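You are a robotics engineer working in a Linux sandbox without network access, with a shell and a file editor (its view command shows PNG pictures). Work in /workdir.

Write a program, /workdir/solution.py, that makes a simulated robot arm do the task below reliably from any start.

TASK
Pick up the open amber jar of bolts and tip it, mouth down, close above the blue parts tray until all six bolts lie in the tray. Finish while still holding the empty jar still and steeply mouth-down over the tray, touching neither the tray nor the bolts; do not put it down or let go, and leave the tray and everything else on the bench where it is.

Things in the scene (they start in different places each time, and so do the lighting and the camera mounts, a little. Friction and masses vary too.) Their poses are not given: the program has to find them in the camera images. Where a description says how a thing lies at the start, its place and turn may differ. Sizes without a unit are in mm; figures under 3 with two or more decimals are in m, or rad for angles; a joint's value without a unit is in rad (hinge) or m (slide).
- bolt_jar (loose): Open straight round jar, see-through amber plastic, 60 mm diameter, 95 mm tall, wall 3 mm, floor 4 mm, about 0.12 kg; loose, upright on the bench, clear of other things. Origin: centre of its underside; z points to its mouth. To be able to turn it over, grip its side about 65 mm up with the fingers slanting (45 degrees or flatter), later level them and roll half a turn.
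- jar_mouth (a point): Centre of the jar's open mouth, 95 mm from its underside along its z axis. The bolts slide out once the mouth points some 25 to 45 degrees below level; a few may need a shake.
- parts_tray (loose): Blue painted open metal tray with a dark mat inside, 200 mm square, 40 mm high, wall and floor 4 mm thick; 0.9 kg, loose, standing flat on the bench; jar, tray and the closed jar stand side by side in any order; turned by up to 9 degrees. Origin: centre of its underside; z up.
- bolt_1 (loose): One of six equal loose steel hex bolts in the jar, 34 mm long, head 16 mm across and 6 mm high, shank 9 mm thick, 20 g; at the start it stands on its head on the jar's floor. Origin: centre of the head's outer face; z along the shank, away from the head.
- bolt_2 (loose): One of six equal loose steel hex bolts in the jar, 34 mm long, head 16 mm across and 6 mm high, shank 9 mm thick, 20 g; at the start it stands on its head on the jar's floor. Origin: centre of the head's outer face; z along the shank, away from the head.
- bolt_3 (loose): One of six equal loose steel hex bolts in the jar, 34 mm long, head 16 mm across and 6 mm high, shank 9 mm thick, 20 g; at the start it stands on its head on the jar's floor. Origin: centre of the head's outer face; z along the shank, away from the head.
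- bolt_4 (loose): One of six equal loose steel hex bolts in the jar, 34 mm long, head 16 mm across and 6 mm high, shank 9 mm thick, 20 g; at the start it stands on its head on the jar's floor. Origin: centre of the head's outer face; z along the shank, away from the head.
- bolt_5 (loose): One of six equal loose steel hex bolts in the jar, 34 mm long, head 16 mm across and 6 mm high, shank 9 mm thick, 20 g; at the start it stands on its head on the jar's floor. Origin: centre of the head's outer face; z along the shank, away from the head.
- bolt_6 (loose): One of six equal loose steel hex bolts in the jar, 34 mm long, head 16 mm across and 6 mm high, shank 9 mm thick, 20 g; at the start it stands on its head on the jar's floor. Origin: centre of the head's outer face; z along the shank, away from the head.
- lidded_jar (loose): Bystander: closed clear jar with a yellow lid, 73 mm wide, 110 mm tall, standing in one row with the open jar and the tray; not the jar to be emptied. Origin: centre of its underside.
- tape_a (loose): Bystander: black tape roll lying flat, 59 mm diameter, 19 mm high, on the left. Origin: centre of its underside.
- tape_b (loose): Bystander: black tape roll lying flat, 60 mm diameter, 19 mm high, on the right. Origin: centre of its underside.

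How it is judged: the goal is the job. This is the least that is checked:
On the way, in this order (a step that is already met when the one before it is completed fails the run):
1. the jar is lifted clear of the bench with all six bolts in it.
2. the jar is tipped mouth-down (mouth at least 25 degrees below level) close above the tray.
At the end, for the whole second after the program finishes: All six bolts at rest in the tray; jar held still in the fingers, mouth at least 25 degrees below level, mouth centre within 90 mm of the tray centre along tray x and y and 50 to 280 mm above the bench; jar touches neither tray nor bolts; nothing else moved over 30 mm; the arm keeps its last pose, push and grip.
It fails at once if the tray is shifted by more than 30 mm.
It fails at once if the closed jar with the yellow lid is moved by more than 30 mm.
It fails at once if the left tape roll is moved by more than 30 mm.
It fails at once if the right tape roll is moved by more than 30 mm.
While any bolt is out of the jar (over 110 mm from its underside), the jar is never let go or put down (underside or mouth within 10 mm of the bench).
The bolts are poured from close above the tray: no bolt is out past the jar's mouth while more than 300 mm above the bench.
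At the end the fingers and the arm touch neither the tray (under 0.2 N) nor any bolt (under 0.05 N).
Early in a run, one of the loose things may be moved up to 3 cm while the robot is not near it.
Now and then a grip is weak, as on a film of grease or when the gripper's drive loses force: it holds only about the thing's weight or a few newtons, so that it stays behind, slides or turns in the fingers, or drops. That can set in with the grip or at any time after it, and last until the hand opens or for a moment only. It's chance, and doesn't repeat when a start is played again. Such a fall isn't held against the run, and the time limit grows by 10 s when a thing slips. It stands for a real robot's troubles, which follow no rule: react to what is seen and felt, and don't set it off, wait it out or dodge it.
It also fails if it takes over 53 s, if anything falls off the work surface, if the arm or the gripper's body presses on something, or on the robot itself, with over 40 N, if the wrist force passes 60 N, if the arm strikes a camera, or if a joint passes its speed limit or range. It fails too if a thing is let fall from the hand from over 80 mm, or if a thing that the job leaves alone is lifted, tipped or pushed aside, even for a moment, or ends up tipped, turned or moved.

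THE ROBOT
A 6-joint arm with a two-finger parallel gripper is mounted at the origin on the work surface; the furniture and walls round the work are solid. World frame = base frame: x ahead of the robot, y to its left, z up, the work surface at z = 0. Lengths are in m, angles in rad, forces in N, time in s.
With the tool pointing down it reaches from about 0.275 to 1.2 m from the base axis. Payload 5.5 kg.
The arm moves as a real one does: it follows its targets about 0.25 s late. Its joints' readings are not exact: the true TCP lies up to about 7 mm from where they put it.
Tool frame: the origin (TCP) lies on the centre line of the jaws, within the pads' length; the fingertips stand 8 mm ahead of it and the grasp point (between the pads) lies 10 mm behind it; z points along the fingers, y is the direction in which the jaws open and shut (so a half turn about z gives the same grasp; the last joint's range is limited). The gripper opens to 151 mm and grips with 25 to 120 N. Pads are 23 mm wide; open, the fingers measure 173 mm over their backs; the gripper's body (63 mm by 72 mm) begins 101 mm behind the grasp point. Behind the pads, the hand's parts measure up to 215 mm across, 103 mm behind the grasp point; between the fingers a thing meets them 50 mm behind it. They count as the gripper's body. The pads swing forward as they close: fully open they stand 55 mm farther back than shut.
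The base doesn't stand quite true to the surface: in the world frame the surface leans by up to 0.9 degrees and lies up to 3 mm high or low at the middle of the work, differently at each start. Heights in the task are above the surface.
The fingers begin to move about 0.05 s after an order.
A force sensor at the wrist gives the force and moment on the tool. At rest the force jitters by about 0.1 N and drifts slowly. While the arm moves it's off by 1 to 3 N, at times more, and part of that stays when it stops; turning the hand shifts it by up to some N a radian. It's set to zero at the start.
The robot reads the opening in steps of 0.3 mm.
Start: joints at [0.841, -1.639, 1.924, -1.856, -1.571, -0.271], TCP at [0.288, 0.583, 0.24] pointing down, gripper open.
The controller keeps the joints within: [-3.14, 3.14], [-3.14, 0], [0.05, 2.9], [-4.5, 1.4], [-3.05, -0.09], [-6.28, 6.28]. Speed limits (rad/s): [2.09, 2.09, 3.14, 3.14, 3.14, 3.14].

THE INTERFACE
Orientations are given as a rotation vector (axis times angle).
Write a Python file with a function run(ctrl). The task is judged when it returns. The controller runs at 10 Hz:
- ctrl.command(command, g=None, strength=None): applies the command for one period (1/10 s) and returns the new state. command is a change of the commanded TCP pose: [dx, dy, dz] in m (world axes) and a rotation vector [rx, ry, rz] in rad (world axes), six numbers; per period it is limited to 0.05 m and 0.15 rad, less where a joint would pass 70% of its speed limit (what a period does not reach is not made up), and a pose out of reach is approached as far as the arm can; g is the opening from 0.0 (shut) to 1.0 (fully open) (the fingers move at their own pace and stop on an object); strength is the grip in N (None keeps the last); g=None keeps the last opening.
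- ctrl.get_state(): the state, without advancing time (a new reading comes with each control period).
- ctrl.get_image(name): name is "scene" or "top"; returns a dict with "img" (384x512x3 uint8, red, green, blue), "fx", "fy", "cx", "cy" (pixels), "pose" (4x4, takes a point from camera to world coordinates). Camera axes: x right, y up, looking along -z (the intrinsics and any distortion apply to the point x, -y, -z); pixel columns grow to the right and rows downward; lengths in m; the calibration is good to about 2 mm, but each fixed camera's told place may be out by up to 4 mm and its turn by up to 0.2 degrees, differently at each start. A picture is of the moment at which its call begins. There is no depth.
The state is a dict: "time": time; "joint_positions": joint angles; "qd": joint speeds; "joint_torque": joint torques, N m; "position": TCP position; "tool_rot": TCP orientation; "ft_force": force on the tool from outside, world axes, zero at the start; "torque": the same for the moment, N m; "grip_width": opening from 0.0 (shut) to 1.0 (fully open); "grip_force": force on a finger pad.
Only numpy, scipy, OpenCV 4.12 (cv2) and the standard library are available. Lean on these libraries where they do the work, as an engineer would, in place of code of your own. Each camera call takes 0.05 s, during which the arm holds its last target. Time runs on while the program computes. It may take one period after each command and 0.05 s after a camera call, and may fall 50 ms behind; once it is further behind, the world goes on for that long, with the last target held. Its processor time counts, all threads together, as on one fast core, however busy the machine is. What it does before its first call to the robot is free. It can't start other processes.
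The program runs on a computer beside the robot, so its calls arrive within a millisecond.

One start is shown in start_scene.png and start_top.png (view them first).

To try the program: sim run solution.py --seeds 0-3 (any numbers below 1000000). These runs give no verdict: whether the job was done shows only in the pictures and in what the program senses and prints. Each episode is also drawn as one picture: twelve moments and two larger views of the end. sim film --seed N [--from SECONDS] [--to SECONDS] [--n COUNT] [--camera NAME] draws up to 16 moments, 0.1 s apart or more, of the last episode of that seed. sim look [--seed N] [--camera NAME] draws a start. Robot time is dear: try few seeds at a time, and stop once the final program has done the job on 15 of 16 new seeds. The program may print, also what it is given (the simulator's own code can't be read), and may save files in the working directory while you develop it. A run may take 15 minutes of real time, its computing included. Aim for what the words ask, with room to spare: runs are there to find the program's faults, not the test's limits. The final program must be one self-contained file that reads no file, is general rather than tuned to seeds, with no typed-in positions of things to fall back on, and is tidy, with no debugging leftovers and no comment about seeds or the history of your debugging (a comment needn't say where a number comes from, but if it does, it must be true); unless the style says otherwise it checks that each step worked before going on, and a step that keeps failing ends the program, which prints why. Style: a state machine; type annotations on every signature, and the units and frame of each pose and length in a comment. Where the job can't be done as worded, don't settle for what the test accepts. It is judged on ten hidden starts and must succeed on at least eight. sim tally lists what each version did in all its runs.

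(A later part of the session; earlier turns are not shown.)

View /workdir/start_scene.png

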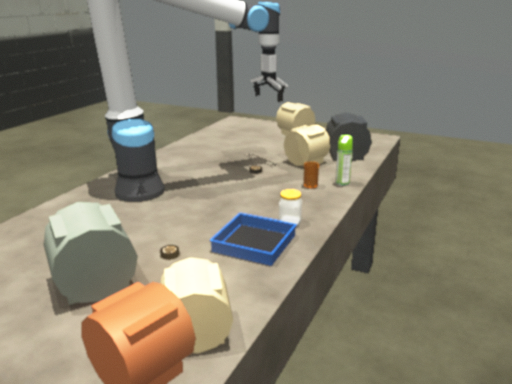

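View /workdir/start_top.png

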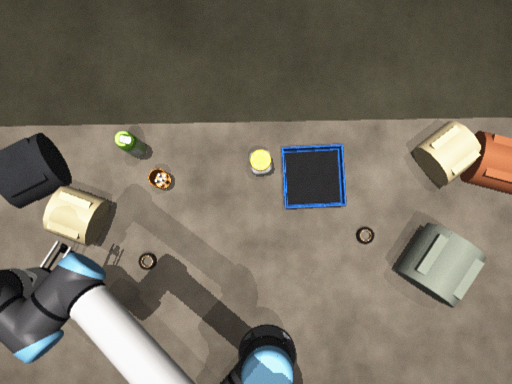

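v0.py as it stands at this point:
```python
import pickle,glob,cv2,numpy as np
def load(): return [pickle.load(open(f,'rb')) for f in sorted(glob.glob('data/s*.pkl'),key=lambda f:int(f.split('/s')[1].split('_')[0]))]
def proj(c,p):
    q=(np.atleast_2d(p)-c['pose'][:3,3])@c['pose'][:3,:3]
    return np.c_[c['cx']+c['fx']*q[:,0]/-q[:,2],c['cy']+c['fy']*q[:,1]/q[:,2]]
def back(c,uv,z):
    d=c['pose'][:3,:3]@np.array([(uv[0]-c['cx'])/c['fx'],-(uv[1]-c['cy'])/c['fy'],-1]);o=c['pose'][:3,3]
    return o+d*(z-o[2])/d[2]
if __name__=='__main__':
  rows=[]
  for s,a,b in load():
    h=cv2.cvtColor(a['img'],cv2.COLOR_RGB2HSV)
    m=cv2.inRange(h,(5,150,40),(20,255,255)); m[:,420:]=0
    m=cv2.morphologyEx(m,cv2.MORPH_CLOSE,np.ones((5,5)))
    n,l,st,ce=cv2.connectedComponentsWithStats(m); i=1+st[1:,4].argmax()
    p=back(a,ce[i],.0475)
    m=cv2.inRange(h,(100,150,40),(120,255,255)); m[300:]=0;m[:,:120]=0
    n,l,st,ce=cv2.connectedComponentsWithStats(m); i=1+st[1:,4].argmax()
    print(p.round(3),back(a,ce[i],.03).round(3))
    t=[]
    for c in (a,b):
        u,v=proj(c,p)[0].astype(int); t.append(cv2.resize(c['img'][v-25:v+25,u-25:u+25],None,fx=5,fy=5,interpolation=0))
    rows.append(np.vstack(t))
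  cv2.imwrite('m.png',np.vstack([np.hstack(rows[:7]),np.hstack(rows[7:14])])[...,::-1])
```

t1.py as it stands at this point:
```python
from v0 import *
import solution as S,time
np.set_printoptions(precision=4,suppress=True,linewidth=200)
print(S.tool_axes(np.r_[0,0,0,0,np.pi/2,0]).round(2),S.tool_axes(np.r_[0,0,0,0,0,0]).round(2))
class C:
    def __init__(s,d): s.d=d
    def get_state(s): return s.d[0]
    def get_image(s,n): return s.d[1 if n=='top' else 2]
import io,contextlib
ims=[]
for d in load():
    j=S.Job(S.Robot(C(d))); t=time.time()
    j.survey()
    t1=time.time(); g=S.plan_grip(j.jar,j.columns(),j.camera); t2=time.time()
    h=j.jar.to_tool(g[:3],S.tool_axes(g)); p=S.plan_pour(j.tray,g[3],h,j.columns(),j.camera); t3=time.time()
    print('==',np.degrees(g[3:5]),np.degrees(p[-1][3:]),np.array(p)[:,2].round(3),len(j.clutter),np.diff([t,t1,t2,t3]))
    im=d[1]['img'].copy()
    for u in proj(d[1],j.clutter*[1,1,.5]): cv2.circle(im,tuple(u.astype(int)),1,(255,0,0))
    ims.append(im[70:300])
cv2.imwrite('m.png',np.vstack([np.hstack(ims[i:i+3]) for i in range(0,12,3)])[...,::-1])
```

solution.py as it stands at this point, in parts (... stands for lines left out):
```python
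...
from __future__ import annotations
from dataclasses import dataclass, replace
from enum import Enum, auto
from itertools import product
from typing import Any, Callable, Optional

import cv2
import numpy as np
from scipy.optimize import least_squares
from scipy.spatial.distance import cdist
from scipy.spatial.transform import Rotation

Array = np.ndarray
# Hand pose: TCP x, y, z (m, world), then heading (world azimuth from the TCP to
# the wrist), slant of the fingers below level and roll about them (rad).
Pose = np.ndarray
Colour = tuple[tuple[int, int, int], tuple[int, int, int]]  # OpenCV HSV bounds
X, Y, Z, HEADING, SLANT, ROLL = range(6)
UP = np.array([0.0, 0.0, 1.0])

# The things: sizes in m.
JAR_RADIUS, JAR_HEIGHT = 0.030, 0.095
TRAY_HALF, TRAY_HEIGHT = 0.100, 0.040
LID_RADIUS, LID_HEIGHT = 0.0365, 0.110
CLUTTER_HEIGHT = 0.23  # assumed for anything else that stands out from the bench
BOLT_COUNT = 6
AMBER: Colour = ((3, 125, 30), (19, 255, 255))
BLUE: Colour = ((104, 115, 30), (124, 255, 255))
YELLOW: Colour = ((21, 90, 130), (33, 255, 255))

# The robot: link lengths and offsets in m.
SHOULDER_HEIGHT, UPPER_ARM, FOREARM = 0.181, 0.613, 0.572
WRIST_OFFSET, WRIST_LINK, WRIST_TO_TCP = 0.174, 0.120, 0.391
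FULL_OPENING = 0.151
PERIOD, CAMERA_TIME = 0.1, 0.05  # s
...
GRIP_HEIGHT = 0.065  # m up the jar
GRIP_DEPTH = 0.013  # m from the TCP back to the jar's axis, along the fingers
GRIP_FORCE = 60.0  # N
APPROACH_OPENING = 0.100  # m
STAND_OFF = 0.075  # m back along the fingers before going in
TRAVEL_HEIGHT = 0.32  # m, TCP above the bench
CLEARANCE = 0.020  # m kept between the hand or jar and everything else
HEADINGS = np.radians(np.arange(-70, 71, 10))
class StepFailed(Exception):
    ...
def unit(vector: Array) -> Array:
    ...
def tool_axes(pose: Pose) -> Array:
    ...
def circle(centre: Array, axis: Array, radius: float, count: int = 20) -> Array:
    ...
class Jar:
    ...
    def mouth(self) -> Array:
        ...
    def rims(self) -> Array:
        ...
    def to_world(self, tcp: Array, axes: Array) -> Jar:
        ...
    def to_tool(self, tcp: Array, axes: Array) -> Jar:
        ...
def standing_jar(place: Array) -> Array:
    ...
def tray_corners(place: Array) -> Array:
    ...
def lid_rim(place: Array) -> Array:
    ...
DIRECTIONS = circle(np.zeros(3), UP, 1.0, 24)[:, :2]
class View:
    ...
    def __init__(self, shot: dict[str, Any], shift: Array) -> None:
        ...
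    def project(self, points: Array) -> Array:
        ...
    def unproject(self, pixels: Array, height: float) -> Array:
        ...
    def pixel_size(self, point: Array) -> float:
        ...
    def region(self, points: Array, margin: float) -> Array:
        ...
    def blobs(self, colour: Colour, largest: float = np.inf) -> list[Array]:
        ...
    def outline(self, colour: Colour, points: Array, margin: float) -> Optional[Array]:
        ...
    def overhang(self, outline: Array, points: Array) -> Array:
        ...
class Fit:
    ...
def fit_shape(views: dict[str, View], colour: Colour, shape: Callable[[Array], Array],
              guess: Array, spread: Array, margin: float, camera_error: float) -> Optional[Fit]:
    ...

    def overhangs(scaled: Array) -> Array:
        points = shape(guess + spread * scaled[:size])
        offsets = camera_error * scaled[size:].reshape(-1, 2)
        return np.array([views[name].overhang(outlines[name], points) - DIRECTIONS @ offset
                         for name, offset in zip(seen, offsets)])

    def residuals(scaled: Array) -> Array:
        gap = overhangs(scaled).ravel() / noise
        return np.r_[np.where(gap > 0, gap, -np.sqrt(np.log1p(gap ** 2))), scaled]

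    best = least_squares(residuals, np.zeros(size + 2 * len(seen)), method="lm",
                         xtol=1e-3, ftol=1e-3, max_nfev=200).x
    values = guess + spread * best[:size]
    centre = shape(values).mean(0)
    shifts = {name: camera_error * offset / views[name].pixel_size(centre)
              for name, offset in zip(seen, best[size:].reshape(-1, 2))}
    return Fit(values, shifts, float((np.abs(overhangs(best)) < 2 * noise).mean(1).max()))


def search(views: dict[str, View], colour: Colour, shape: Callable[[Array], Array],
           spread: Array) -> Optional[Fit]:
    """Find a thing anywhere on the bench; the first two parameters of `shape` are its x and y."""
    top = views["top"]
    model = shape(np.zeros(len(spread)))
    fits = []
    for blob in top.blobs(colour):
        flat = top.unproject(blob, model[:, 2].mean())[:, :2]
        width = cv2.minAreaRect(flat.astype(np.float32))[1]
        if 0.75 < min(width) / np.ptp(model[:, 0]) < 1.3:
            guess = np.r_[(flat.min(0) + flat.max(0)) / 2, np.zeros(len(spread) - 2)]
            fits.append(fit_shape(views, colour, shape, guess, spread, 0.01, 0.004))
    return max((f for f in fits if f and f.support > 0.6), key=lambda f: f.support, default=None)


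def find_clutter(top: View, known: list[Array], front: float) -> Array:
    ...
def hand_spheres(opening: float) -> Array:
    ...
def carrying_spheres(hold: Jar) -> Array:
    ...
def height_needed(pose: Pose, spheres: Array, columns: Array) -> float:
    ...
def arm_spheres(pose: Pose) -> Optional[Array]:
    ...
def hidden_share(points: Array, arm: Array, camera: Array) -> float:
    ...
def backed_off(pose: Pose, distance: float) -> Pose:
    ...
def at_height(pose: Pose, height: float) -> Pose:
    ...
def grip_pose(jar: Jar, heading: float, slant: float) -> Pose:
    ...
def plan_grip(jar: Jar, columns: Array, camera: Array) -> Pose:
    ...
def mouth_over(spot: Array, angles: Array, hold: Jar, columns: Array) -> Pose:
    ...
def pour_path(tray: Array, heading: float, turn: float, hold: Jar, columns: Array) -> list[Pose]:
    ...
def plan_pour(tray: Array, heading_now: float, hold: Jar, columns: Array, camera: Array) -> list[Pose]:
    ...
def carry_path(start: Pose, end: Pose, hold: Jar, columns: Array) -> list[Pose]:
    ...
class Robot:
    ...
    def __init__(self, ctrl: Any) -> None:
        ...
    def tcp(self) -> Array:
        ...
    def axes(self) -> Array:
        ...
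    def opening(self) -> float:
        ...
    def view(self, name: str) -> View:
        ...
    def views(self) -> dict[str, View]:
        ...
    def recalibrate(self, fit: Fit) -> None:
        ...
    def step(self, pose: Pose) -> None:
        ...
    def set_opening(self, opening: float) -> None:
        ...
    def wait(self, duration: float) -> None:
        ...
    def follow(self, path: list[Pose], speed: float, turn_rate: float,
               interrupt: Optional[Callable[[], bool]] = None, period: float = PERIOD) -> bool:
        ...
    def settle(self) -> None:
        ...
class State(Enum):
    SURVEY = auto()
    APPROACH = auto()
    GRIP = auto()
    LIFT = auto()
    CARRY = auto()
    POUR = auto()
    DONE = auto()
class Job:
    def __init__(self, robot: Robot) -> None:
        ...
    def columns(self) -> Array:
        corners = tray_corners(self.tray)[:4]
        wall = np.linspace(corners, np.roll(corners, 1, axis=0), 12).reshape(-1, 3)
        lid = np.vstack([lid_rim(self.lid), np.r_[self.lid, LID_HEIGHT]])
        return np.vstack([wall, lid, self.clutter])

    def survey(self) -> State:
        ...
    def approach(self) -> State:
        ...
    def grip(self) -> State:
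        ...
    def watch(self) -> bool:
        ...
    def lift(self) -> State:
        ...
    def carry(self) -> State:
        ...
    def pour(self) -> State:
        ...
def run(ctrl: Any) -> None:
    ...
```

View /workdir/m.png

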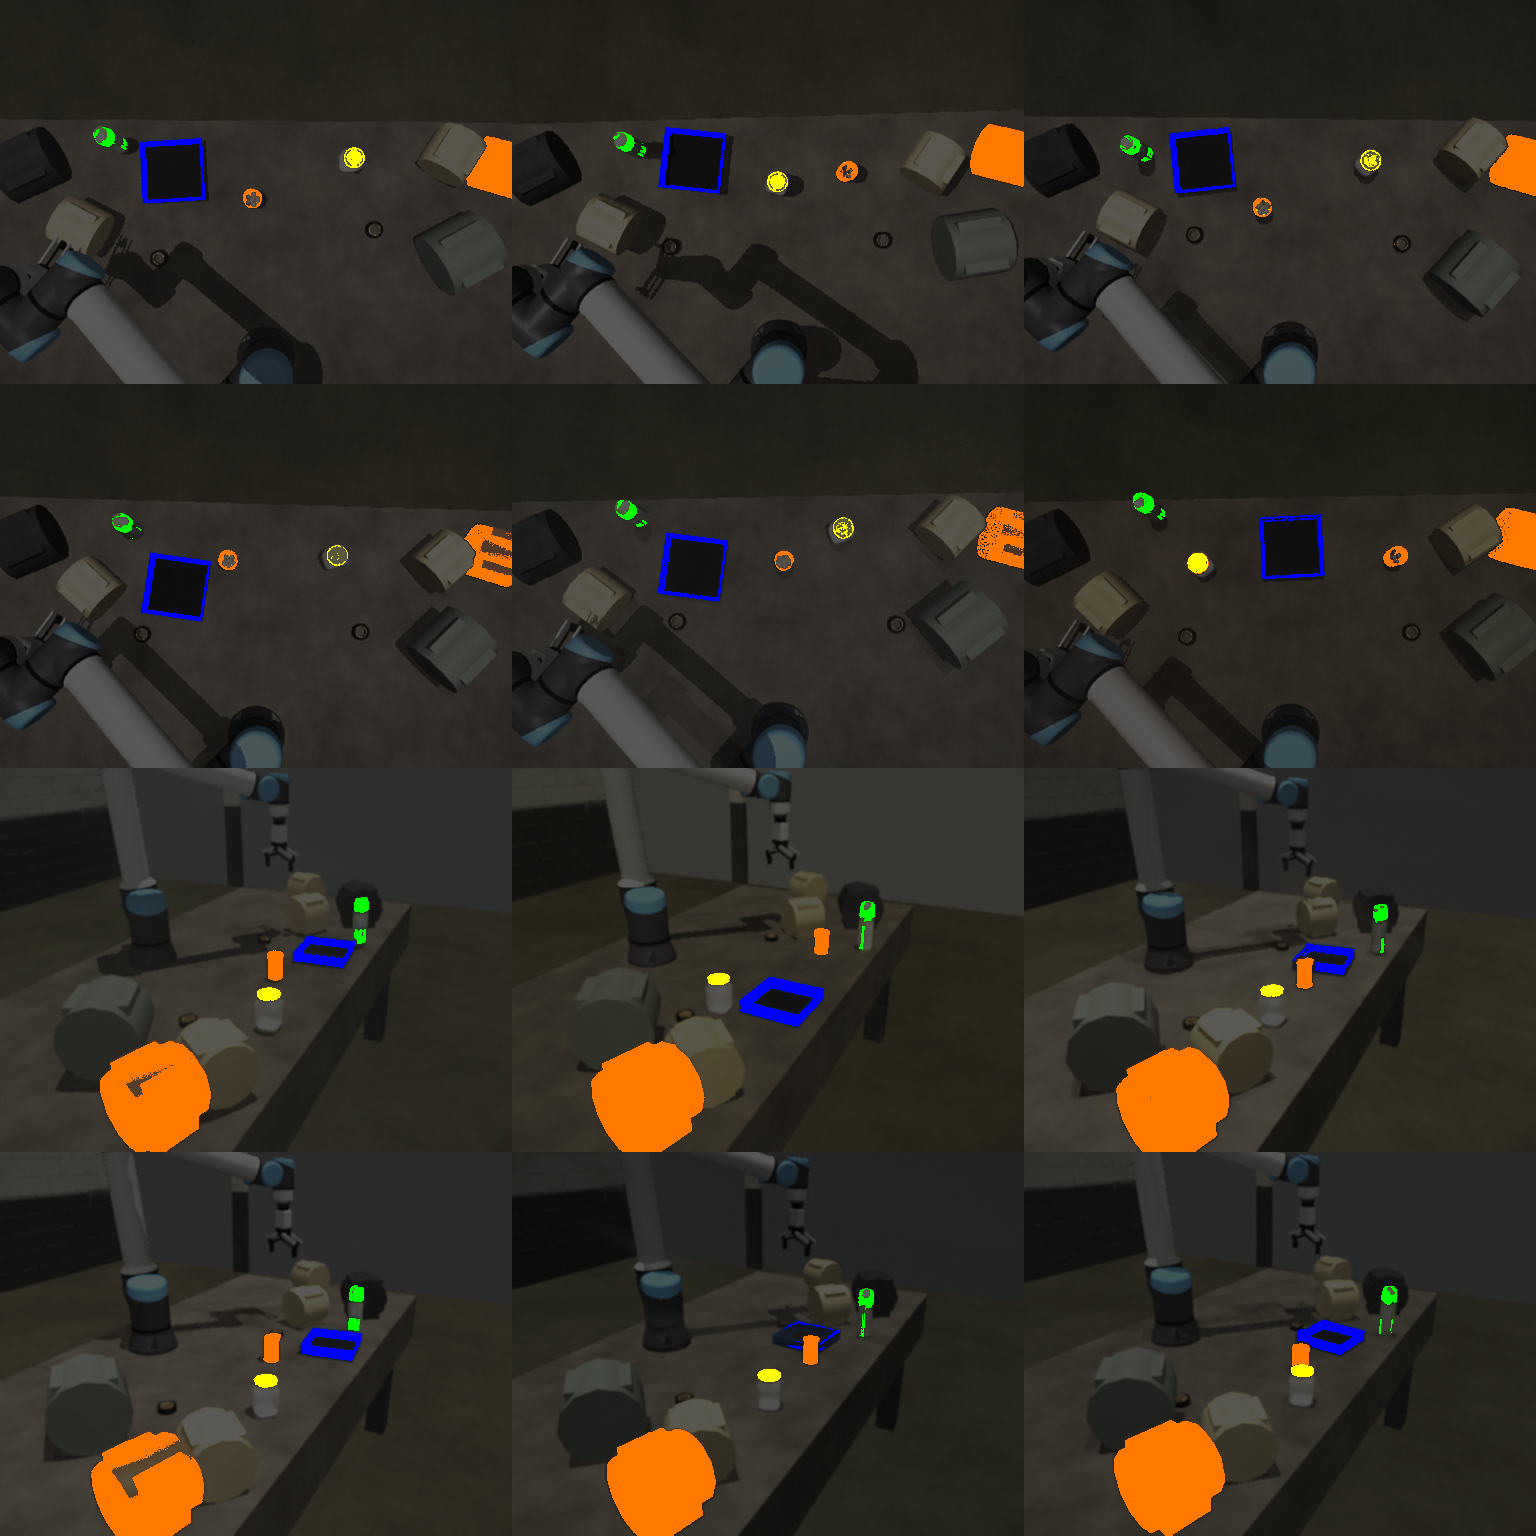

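```bash
cd /workdir; cat > t2.py <<'E'
from v0 import *
import solution as S
for s,a,b in load():
    v=S.View(a,np.zeros(2)); o=[]
    for col,h in((S.AMBER,.095),(S.YELLOW,.11),(S.BLUE,.04)):
        o.append([ (np.array(cv2.minAreaRect(v.unproject(bl,h)[:,:2].astype(np.float32))[1])*1000).round().tolist() for bl in v.blobs(col)])
    print(o)
E
python3 t2.py
```

```text
[[[61.0, 62.0], [152.0, 175.0]], [[63.0, 66.0]], [[208.0, 209.0]]]
[[[73.0, 63.0], [177.0, 174.0]], [[63.0, 63.0]], [[204.0, 207.0]]]
[[[59.0, 71.0], [183.0, 175.0]], [[64.0, 64.0]], [[208.0, 206.0]]]
[[[64.0, 59.0], [186.0, 174.0]], [[64.0, 64.0]], [[206.0, 205.0]]]
[[[61.0, 74.0], [172.0, 176.0]], [[63.0, 64.0]], [[12.0, 30.0], [13.0, 20.0], [104.0, 23.0], [206.0, 207.0]]]
[[[58.0, 72.0], [173.0, 175.0]], [[66.0, 66.0]], [[32.0, 9.0], [206.0, 206.0]]]
[[[63.0, 60.0], [197.0, 175.0]], [[63.0, 63.0]], [[15.0, 51.0], [11.0, 31.0], [10.0, 13.0], [12.0, 38.0], [30.0, 19.0], [207.0, 208.0]]]
[[[179.0, 177.0], [68.0, 58.0]], [[68.0, 64.0]], [[83.0, 168.0], [10.0, 38.0], [21.0, 99.0], [139.0, 33.0], [207.0, 206.0]]]
[[[59.0, 68.0], [192.0, 176.0]], [[68.0, 65.0]], [[205.0, 205.0]]]
[[[61.0, 58.0], [163.0, 176.0]], [[68.0, 64.0]], [[207.0, 206.0]]]
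[[[60.0, 70.0], [165.0, 178.0]], [[63.0, 62.0]], [[11.0, 54.0], [11.0, 23.0], [65.0, 21.0], [206.0, 207.0]]]
[[[58.0, 65.0], [204.0, 174.0]], [[64.0, 64.0]], [[206.0, 206.0]]]
[[[62.0, 61.0], [154.0, 200.0]], [[65.0, 68.0]], [[19.0, 9.0], [11.0, 52.0], [58.0, 15.0], [207.0, 206.0]]]
[[[61.0, 61.0], [158.0, 175.0]], [[63.0, 66.0]], [[208.0, 206.0]]]
```

```bash
cd /workdir; python3 - <<'E'
import re
s=open('solution.py').read()
s=s.replace("TRAY_HALF, TRAY_HEIGHT = 0.100, 0.040","TRAY_HALF, TRAY_HEIGHT = 0.102, 0.040")
s=s.replace("LID_RADIUS, LID_HEIGHT = 0.0365, 0.110","LID_RADIUS, CLOSED_JAR_RADIUS, LID_HEIGHT = 0.033, 0.037, 0.110")
s=s.replace("((104, 115, 30), (124","((106, 125, 30), (124")
s=s.replace('''        width = cv2.minAreaRect(flat.astype(np.float32))[1]
        if 0.75 < min(width) / np.ptp(model[:, 0]) < 1.3:
            guess = np.r_[(flat.min(0) + flat.max(0)) / 2, np.zeros(len(spread) - 2)]
            fits.append(fit_shape(views, colour, shape, guess, spread, 0.01, 0.004))''','''        centre, sides, _ = cv2.minAreaRect(flat.astype(np.float32))
        if 0.75 < min(sides) / np.ptp(model[:, 0]) < 1.3:
            guess = np.r_[centre, np.zeros(len(spread) - 2)]
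            fits.append(fit_shape(views, colour, shape, guess, spread, 0.01, 0.004))''')
s=s.replace('''    def residuals(scaled: Array) -> Array:
        gap = overhangs(scaled).ravel() / noise
        return np.r_[np.where(gap > 0, gap, -np.sqrt(np.log1p(gap ** 2))), scaled]

    best = least_squares(residuals, np.zeros(size + 2 * len(seen)), method="lm",
                         xtol=1e-3, ftol=1e-3, max_nfev=200).x
''','''    def residuals(scaled: Array) -> Array:
        gap = overhangs(scaled).ravel() / noise
        return np.r_[np.where(gap > 0, gap, -np.sqrt(np.log1p(gap ** 2))), scaled]

    def slopes(scaled: Array) -> Array:
        return approx_fprime(scaled, residuals, 1e-3)

    best = least_squares(residuals, np.zeros(size + 2 * len(seen)), slopes, method="lm",
                         xtol=1e-3, ftol=1e-3, max_nfev=25).x
''').replace("import least_squares","import approx_fprime, least_squares")
s=s.replace('''        wall = np.linspace(corners, np.roll(corners, 1, axis=0), 12).reshape(-1, 3)
        lid = np.vstack([lid_rim(self.lid), np.r_[self.lid, LID_HEIGHT]])
        return np.vstack([wall, lid, self.clutter])''','''        tray = np.linspace(np.linspace(*corners[[0, 1]], 13), np.linspace(*corners[[3, 2]], 13), 13)
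        lid = np.r_[self.lid, LID_HEIGHT]
        return np.vstack([tray.reshape(-1, 3), lid, circle(lid, UP, CLOSED_JAR_RADIUS), self.clutter])''')
open('solution.py','w').write(s)
E
OMP_NUM_THREADS=1 python3 t1.py | sed 's/array//g'
```

View /workdir/m.png

```text
[[ 1.  0.  0.]
 [ 0. -1.  0.]
 [ 0.  0. -1.]] [[ 0.  0. -1.]
 [ 0. -1.  0.]
 [-1. -0. -0.]]
Fit(values=([0.5165, 0.0513, 0.004 ]), shifts={'top': ([ 1.145 , -0.6126]), 'scene': ([-0.432 , -1.8324])}, support=1.0)
Fit(values=([0.6053, 0.3195, 0.055 ]), shifts={'top': ([ 1.6521, -1.6798]), 'scene': ([-0.9129, -3.0383])}, support=0.7916666666666666)
Fit(values=([ 0.6489, -0.2809]), shifts={'top': ([-2.3171,  1.0317]), 'scene': ([-0.2175, -4.2201])}, support=1.0)
== [40. 20.] [-70.   0. 180.] [0.12  0.125 0.114 0.1   0.094 0.094 0.095 0.096 0.11 ] 88 [0.1209 0.1932 0.282 ]
Fit(values=([ 0.5794,  0.3502, -0.0008]), shifts={'top': ([-0.0704,  0.1697]), 'scene': ([0.0406, 0.1647])}, support=1.0)
Fit(values=([ 0.6263, -0.1249, -0.0179]), shifts={'top': ([ 1.2059, -0.6105]), 'scene': ([-0.327 ,  1.6221])}, support=0.625)
Fit(values=([ 0.469 , -0.2455]), shifts={'top': ([-3.3602,  1.9971]), 'scene': ([ 0.323 , -0.7342])}, support=1.0)
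== [-20.  20.] [-60.   0. 180.] [0.121 0.125 0.114 0.1   0.094 0.094 0.096 0.099 0.11 ] 74 [0.0884 0.1644 0.2674]
Fit(values=([ 0.5828, -0.24  , -0.0004]), shifts={'top': ([ 0.2053, -0.5068]), 'scene': ([-0.5971,  0.0646])}, support=1.0)
Fit(values=([ 0.6353,  0.2772, -0.1227]), shifts={'top': ([ 0.6023, -1.7203]), 'scene': ([-1.3121, -1.369 ])}, support=0.8333333333333334)
Fit(values=([ 0.553 , -0.0174]), shifts={'top': ([-2.484 ,  0.3804]), 'scene': ([-0.7726, -1.3831])}, support=1.0)
== [30. 20.] [ -30.    0. -180.] [0.121 0.125 0.114 0.1   0.095 0.094 0.096 0.098 0.11 ] 90 [0.1225 0.2707 0.3713]
Fit(values=([ 0.5339,  0.0712, -0.0002]), shifts={'top': ([ 0.0073, -0.5923]), 'scene': ([-0.4355,  0.1525])}, support=1.0)
None
Fit(values=([0.535, 0.248]), shifts={'top': ([-0.0202, -0.1752])}, support=0.9583333333333334)
Traceback (most recent call last):
  File "/workdir/t1.py", line 13, in <module>
    j.survey()
    ~~~~~~~~^^
  File "/workdir/solution.py", line 492, in survey
    self.tray, self.lid = tray.values, lid.values
                          ^^^^^^^^^^^
AttributeError: 'NoneType' object has no attribute 'values'
```

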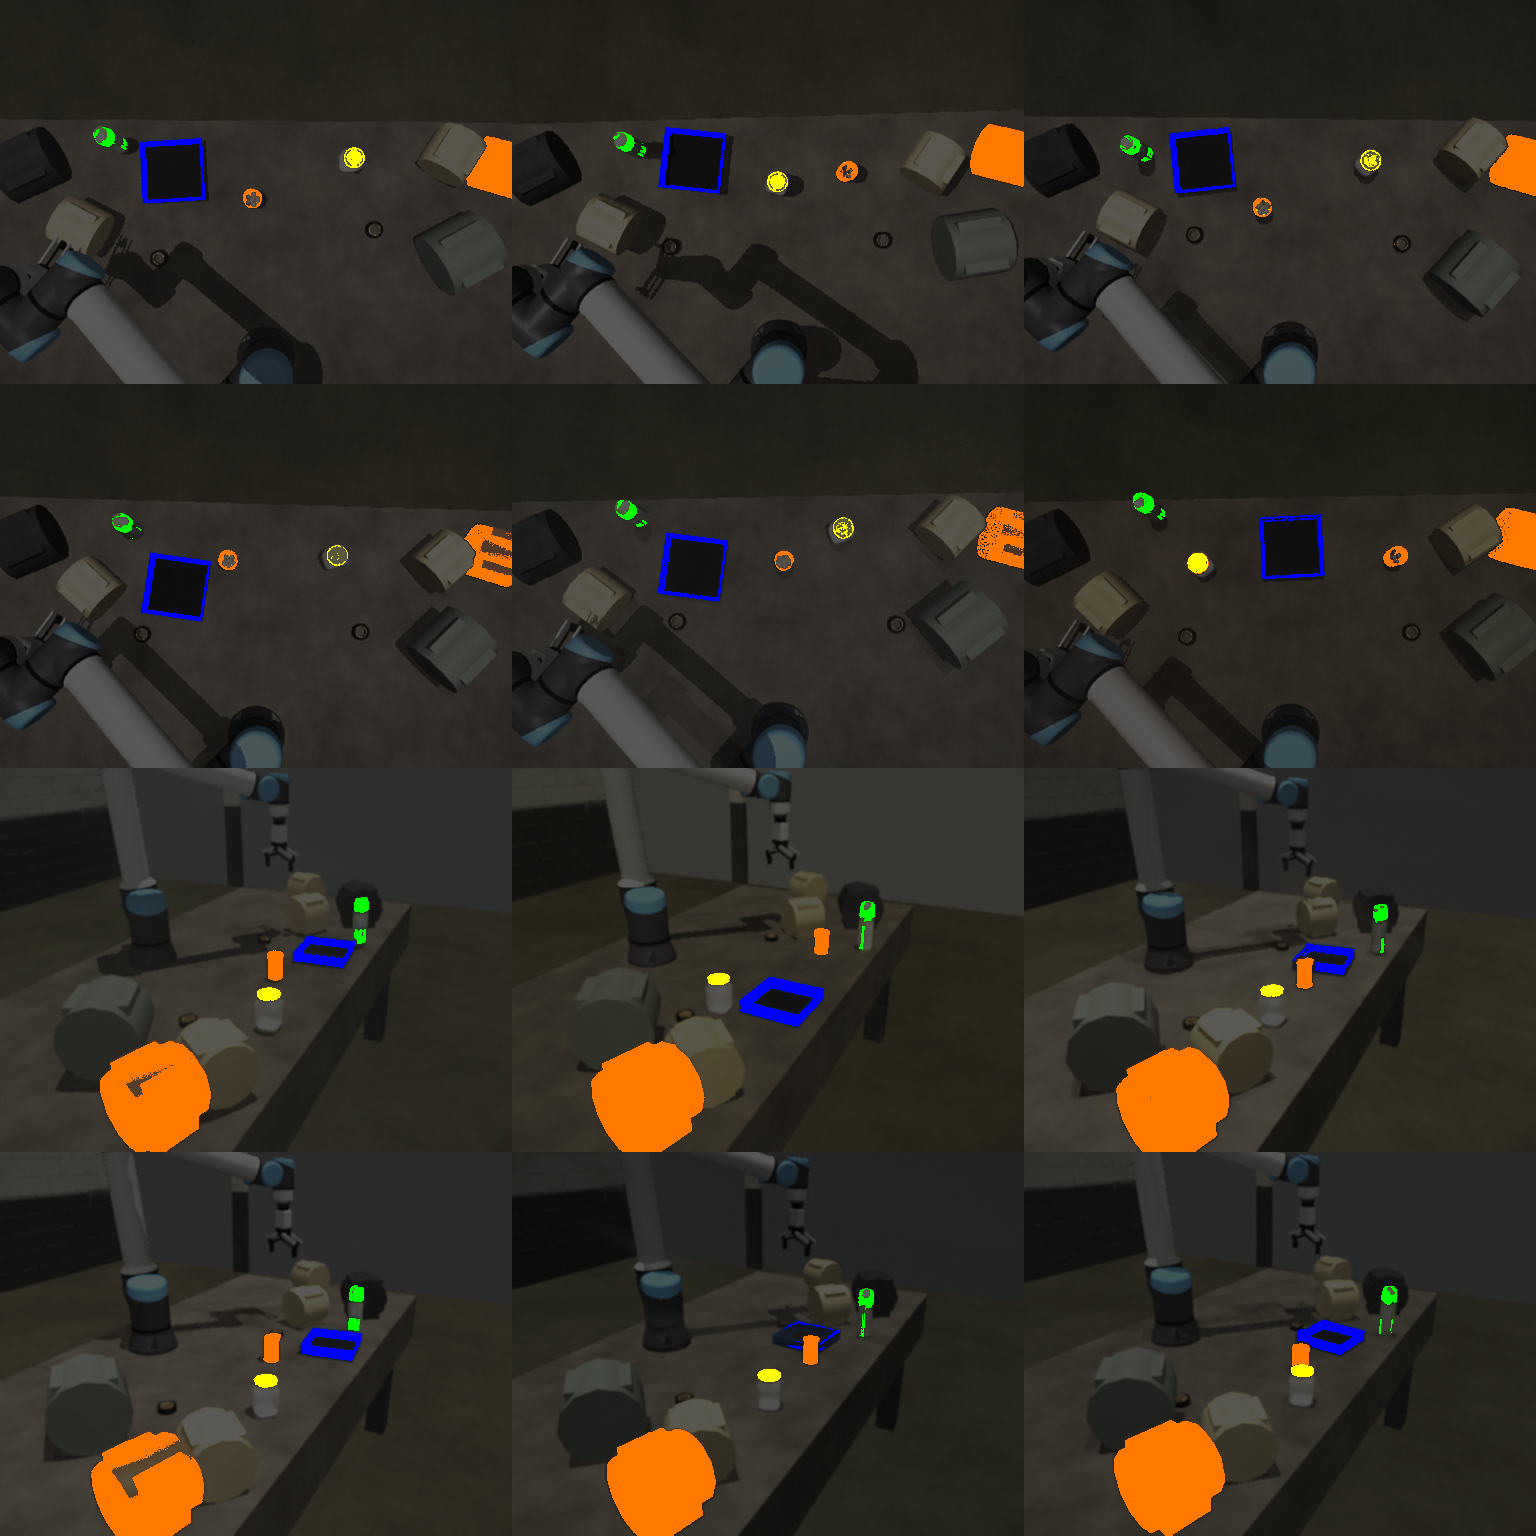

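```bash
cd /workdir; sed -i 's/= 0.102, 0.040/= 0.100, 0.040/' solution.py; cat > t2.py <<'E'
from v0 import *
import solution as S
np.set_printoptions(precision=3,suppress=True,linewidth=200)
ims=[]
for s,a,b in load():
    v={'top':S.View(a,np.zeros(2)),'scene':S.View(b,np.zeros(2))}; o=[]
    f=S.search(v,S.AMBER,S.standing_jar,np.array([.05,.05,.05])); o+=[f.values,f.shifts['top']]
    sh=lambda p:S.tray_corners(p)+[0,0,p[3]]
    f=S.search(v,S.BLUE,sh,np.array([.05,.05,.3,.05])); o+=[f.values,f.shifts['top'],round(f.support,2)]; P=sh(f.values)
    sh=lambda p:S.lid_rim(p[:2])+[0,0,p[2]]
    f=S.search(v,S.YELLOW,sh,np.array([.05,.05,.05])); o+=[f.values,f.shifts['top']]; L=sh(f.values)
    print(*o)
    t=[]
    for Q in (P,L):
      for c in v.values():
        uv=c.project(Q); u0=(uv.mean(0)-[55,45]).astype(int); im=cv2.resize(c.rgb[u0[1]:u0[1]+90,u0[0]:u0[0]+110],None,fx=4,fy=4,interpolation=0)
        for u in uv: cv2.circle(im,tuple(((u-u0+.5)*4).astype(int)),2,(255,0,0),-1)
        t.append(im)
    ims.append(np.hstack(t))
cv2.imwrite('m.png',np.vstack([ims[k] for k in (0,1,4)])[...,::-1])
E
python3 t2.py
```

```text
[0.517 0.049 0.013] [ 0.522 -0.291] [0.607 0.316 0.067 0.014] [ 1.059 -0.843] 1.0 [ 0.649 -0.282  0.011] [-3.368  1.665]
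[ 0.579  0.351 -0.002] [0.027 0.098] [ 0.628 -0.125 -0.015 -0.001] [ 1.018 -0.273] 1.0 [ 0.469 -0.245 -0.   ] [-3.327  1.979]
[ 0.583 -0.24  -0.001] [ 0.248 -0.536] [ 0.639  0.256 -0.012  0.048] [-3.492  1.458] 0.75 [ 0.553 -0.019  0.005] [-2.849  0.642]
Traceback (most recent call last):
  File "/workdir/t2.py", line 9, in <module>
    f=S.search(v,S.BLUE,sh,np.array([.05,.05,.3,.05])); o+=[f.values,f.shifts['top'],round(f.support,2)]; P=sh(f.values)
                                                            ^^^^^^^^
AttributeError: 'NoneType' object has no attribute 'values'
```

```bash
cd /workdir; python3 - <<'E'
s=open('solution.py').read()
s=s.replace('''    def residuals(scaled: Array) -> Array:
        gap = overhangs(scaled).ravel() / noise
        return np.r_[np.where(gap > 0, gap, -np.sqrt(np.log1p(gap ** 2))), scaled]

    def slopes(scaled: Array) -> Array:
        return approx_fprime(scaled, residuals, 1e-3)

    best = least_squares(residuals, np.zeros(size + 2 * len(seen)), slopes, method="lm",
                         xtol=1e-3, ftol=1e-3, max_nfev=25).x
''','''    def residuals(scaled: Array, tolerance: float) -> Array:
        gap = overhangs(scaled).ravel()
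        short = -tolerance * np.sqrt(np.log1p((gap / tolerance) ** 2))
        return np.r_[np.where(gap > 0, gap, short) / noise, scaled]

    def slopes(scaled: Array, tolerance: float) -> Array:
        return approx_fprime(scaled, residuals, 1e-3, tolerance)

    best = np.zeros(size + 2 * len(seen))
    for tolerance in (5 * noise, noise):
        best = least_squares(residuals, best, slopes, method="lm", args=(tolerance,),
                             xtol=1e-3, ftol=1e-3, max_nfev=15).x
''')
open('solution.py','w').write(s)
E
python3 t2.py
```

```text
[0.517 0.049 0.013] [ 0.523 -0.306] [0.607 0.316 0.068 0.014] [ 1.085 -0.843] 1.0 [ 0.649 -0.282  0.011] [-3.368  1.665]
[ 0.579  0.351 -0.002] [0.027 0.1  ] [ 0.629 -0.124 -0.03  -0.003] [ 1.319 -0.261] 1.0 [ 0.469 -0.245 -0.   ] [-3.327  1.979]
[ 0.583 -0.24  -0.001] [ 0.25  -0.535] [ 0.637  0.272 -0.134  0.011] [-0.569 -1.084] 1.0 [ 0.553 -0.019  0.005] [-2.853  0.654]
[ 0.534  0.071 -0.   ] [ 0.013 -0.6  ] [ 0.626 -0.121 -0.134  0.   ] [ 0.67  -0.026] 0.96 [0.529 0.237 0.07 ] [0.096 0.041]
[ 0.485  0.361 -0.007] [ 0.372 -0.579] [ 0.65   0.096 -0.094  0.008] [ 0.837 -0.065] 1.0 [ 0.541 -0.286 -0.001] [-3.677  2.358]
[ 0.645 -0.2   -0.001] [ 1.389 -0.778] [ 0.636  0.217 -0.102  0.006] [ 0.44  -1.014] 1.0 [ 0.646 -0.038  0.01 ] [-1.992  0.914]
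[0.565 0.041 0.004] [ 0.231 -0.416] [0.553 0.26  0.095 0.014] [ 0.131 -0.926] 1.0 [ 0.585 -0.25   0.003] [-3.748  1.4  ]
[ 0.687 -0.006 -0.001] [ 0.899 -0.612] [ 0.64  -0.291 -0.046  0.009] [ 0.429 -0.569] 0.96 [0.67  0.281 0.012] [-2.986  1.59 ]
[ 0.539 -0.127 -0.002] [0.239 0.648] [ 0.636  0.114 -0.042  0.005] [0.386 0.073] 1.0 [0.597 0.293 0.006] [-2.037  1.408]
[0.478 0.094 0.012] [-0.785 -0.222] [0.633 0.307 0.118 0.001] [ 1.294 -1.359] 1.0 [ 0.635 -0.263  0.01 ] [-4.726  1.516]
[ 0.588 -0.159 -0.003] [ 0.693 -0.39 ] [ 0.638  0.088 -0.106  0.006] [-0.124  0.206] 1.0 [ 0.532  0.279 -0.012] [0.048 0.036]
[0.604 0.034 0.003] [ 0.638 -0.261] [0.644 0.279 0.103 0.01 ] [ 0.795 -0.102] 1.0 [ 0.62  -0.265  0.002] [-2.678  1.701]
[ 0.578  0.114 -0.004] [ 0.567 -0.692] [ 0.484  0.284 -0.112  0.002] [-0.126 -0.933] 1.0 [ 0.604 -0.254  0.007] [-4.277  2.026]
[ 0.563 -0.024 -0.002] [-0.026 -0.492] [ 0.549  0.275 -0.148  0.009] [-0.649 -0.647] 1.0 [ 0.664 -0.223  0.003] [-3.282  1.586]
```

View /workdir/m.png

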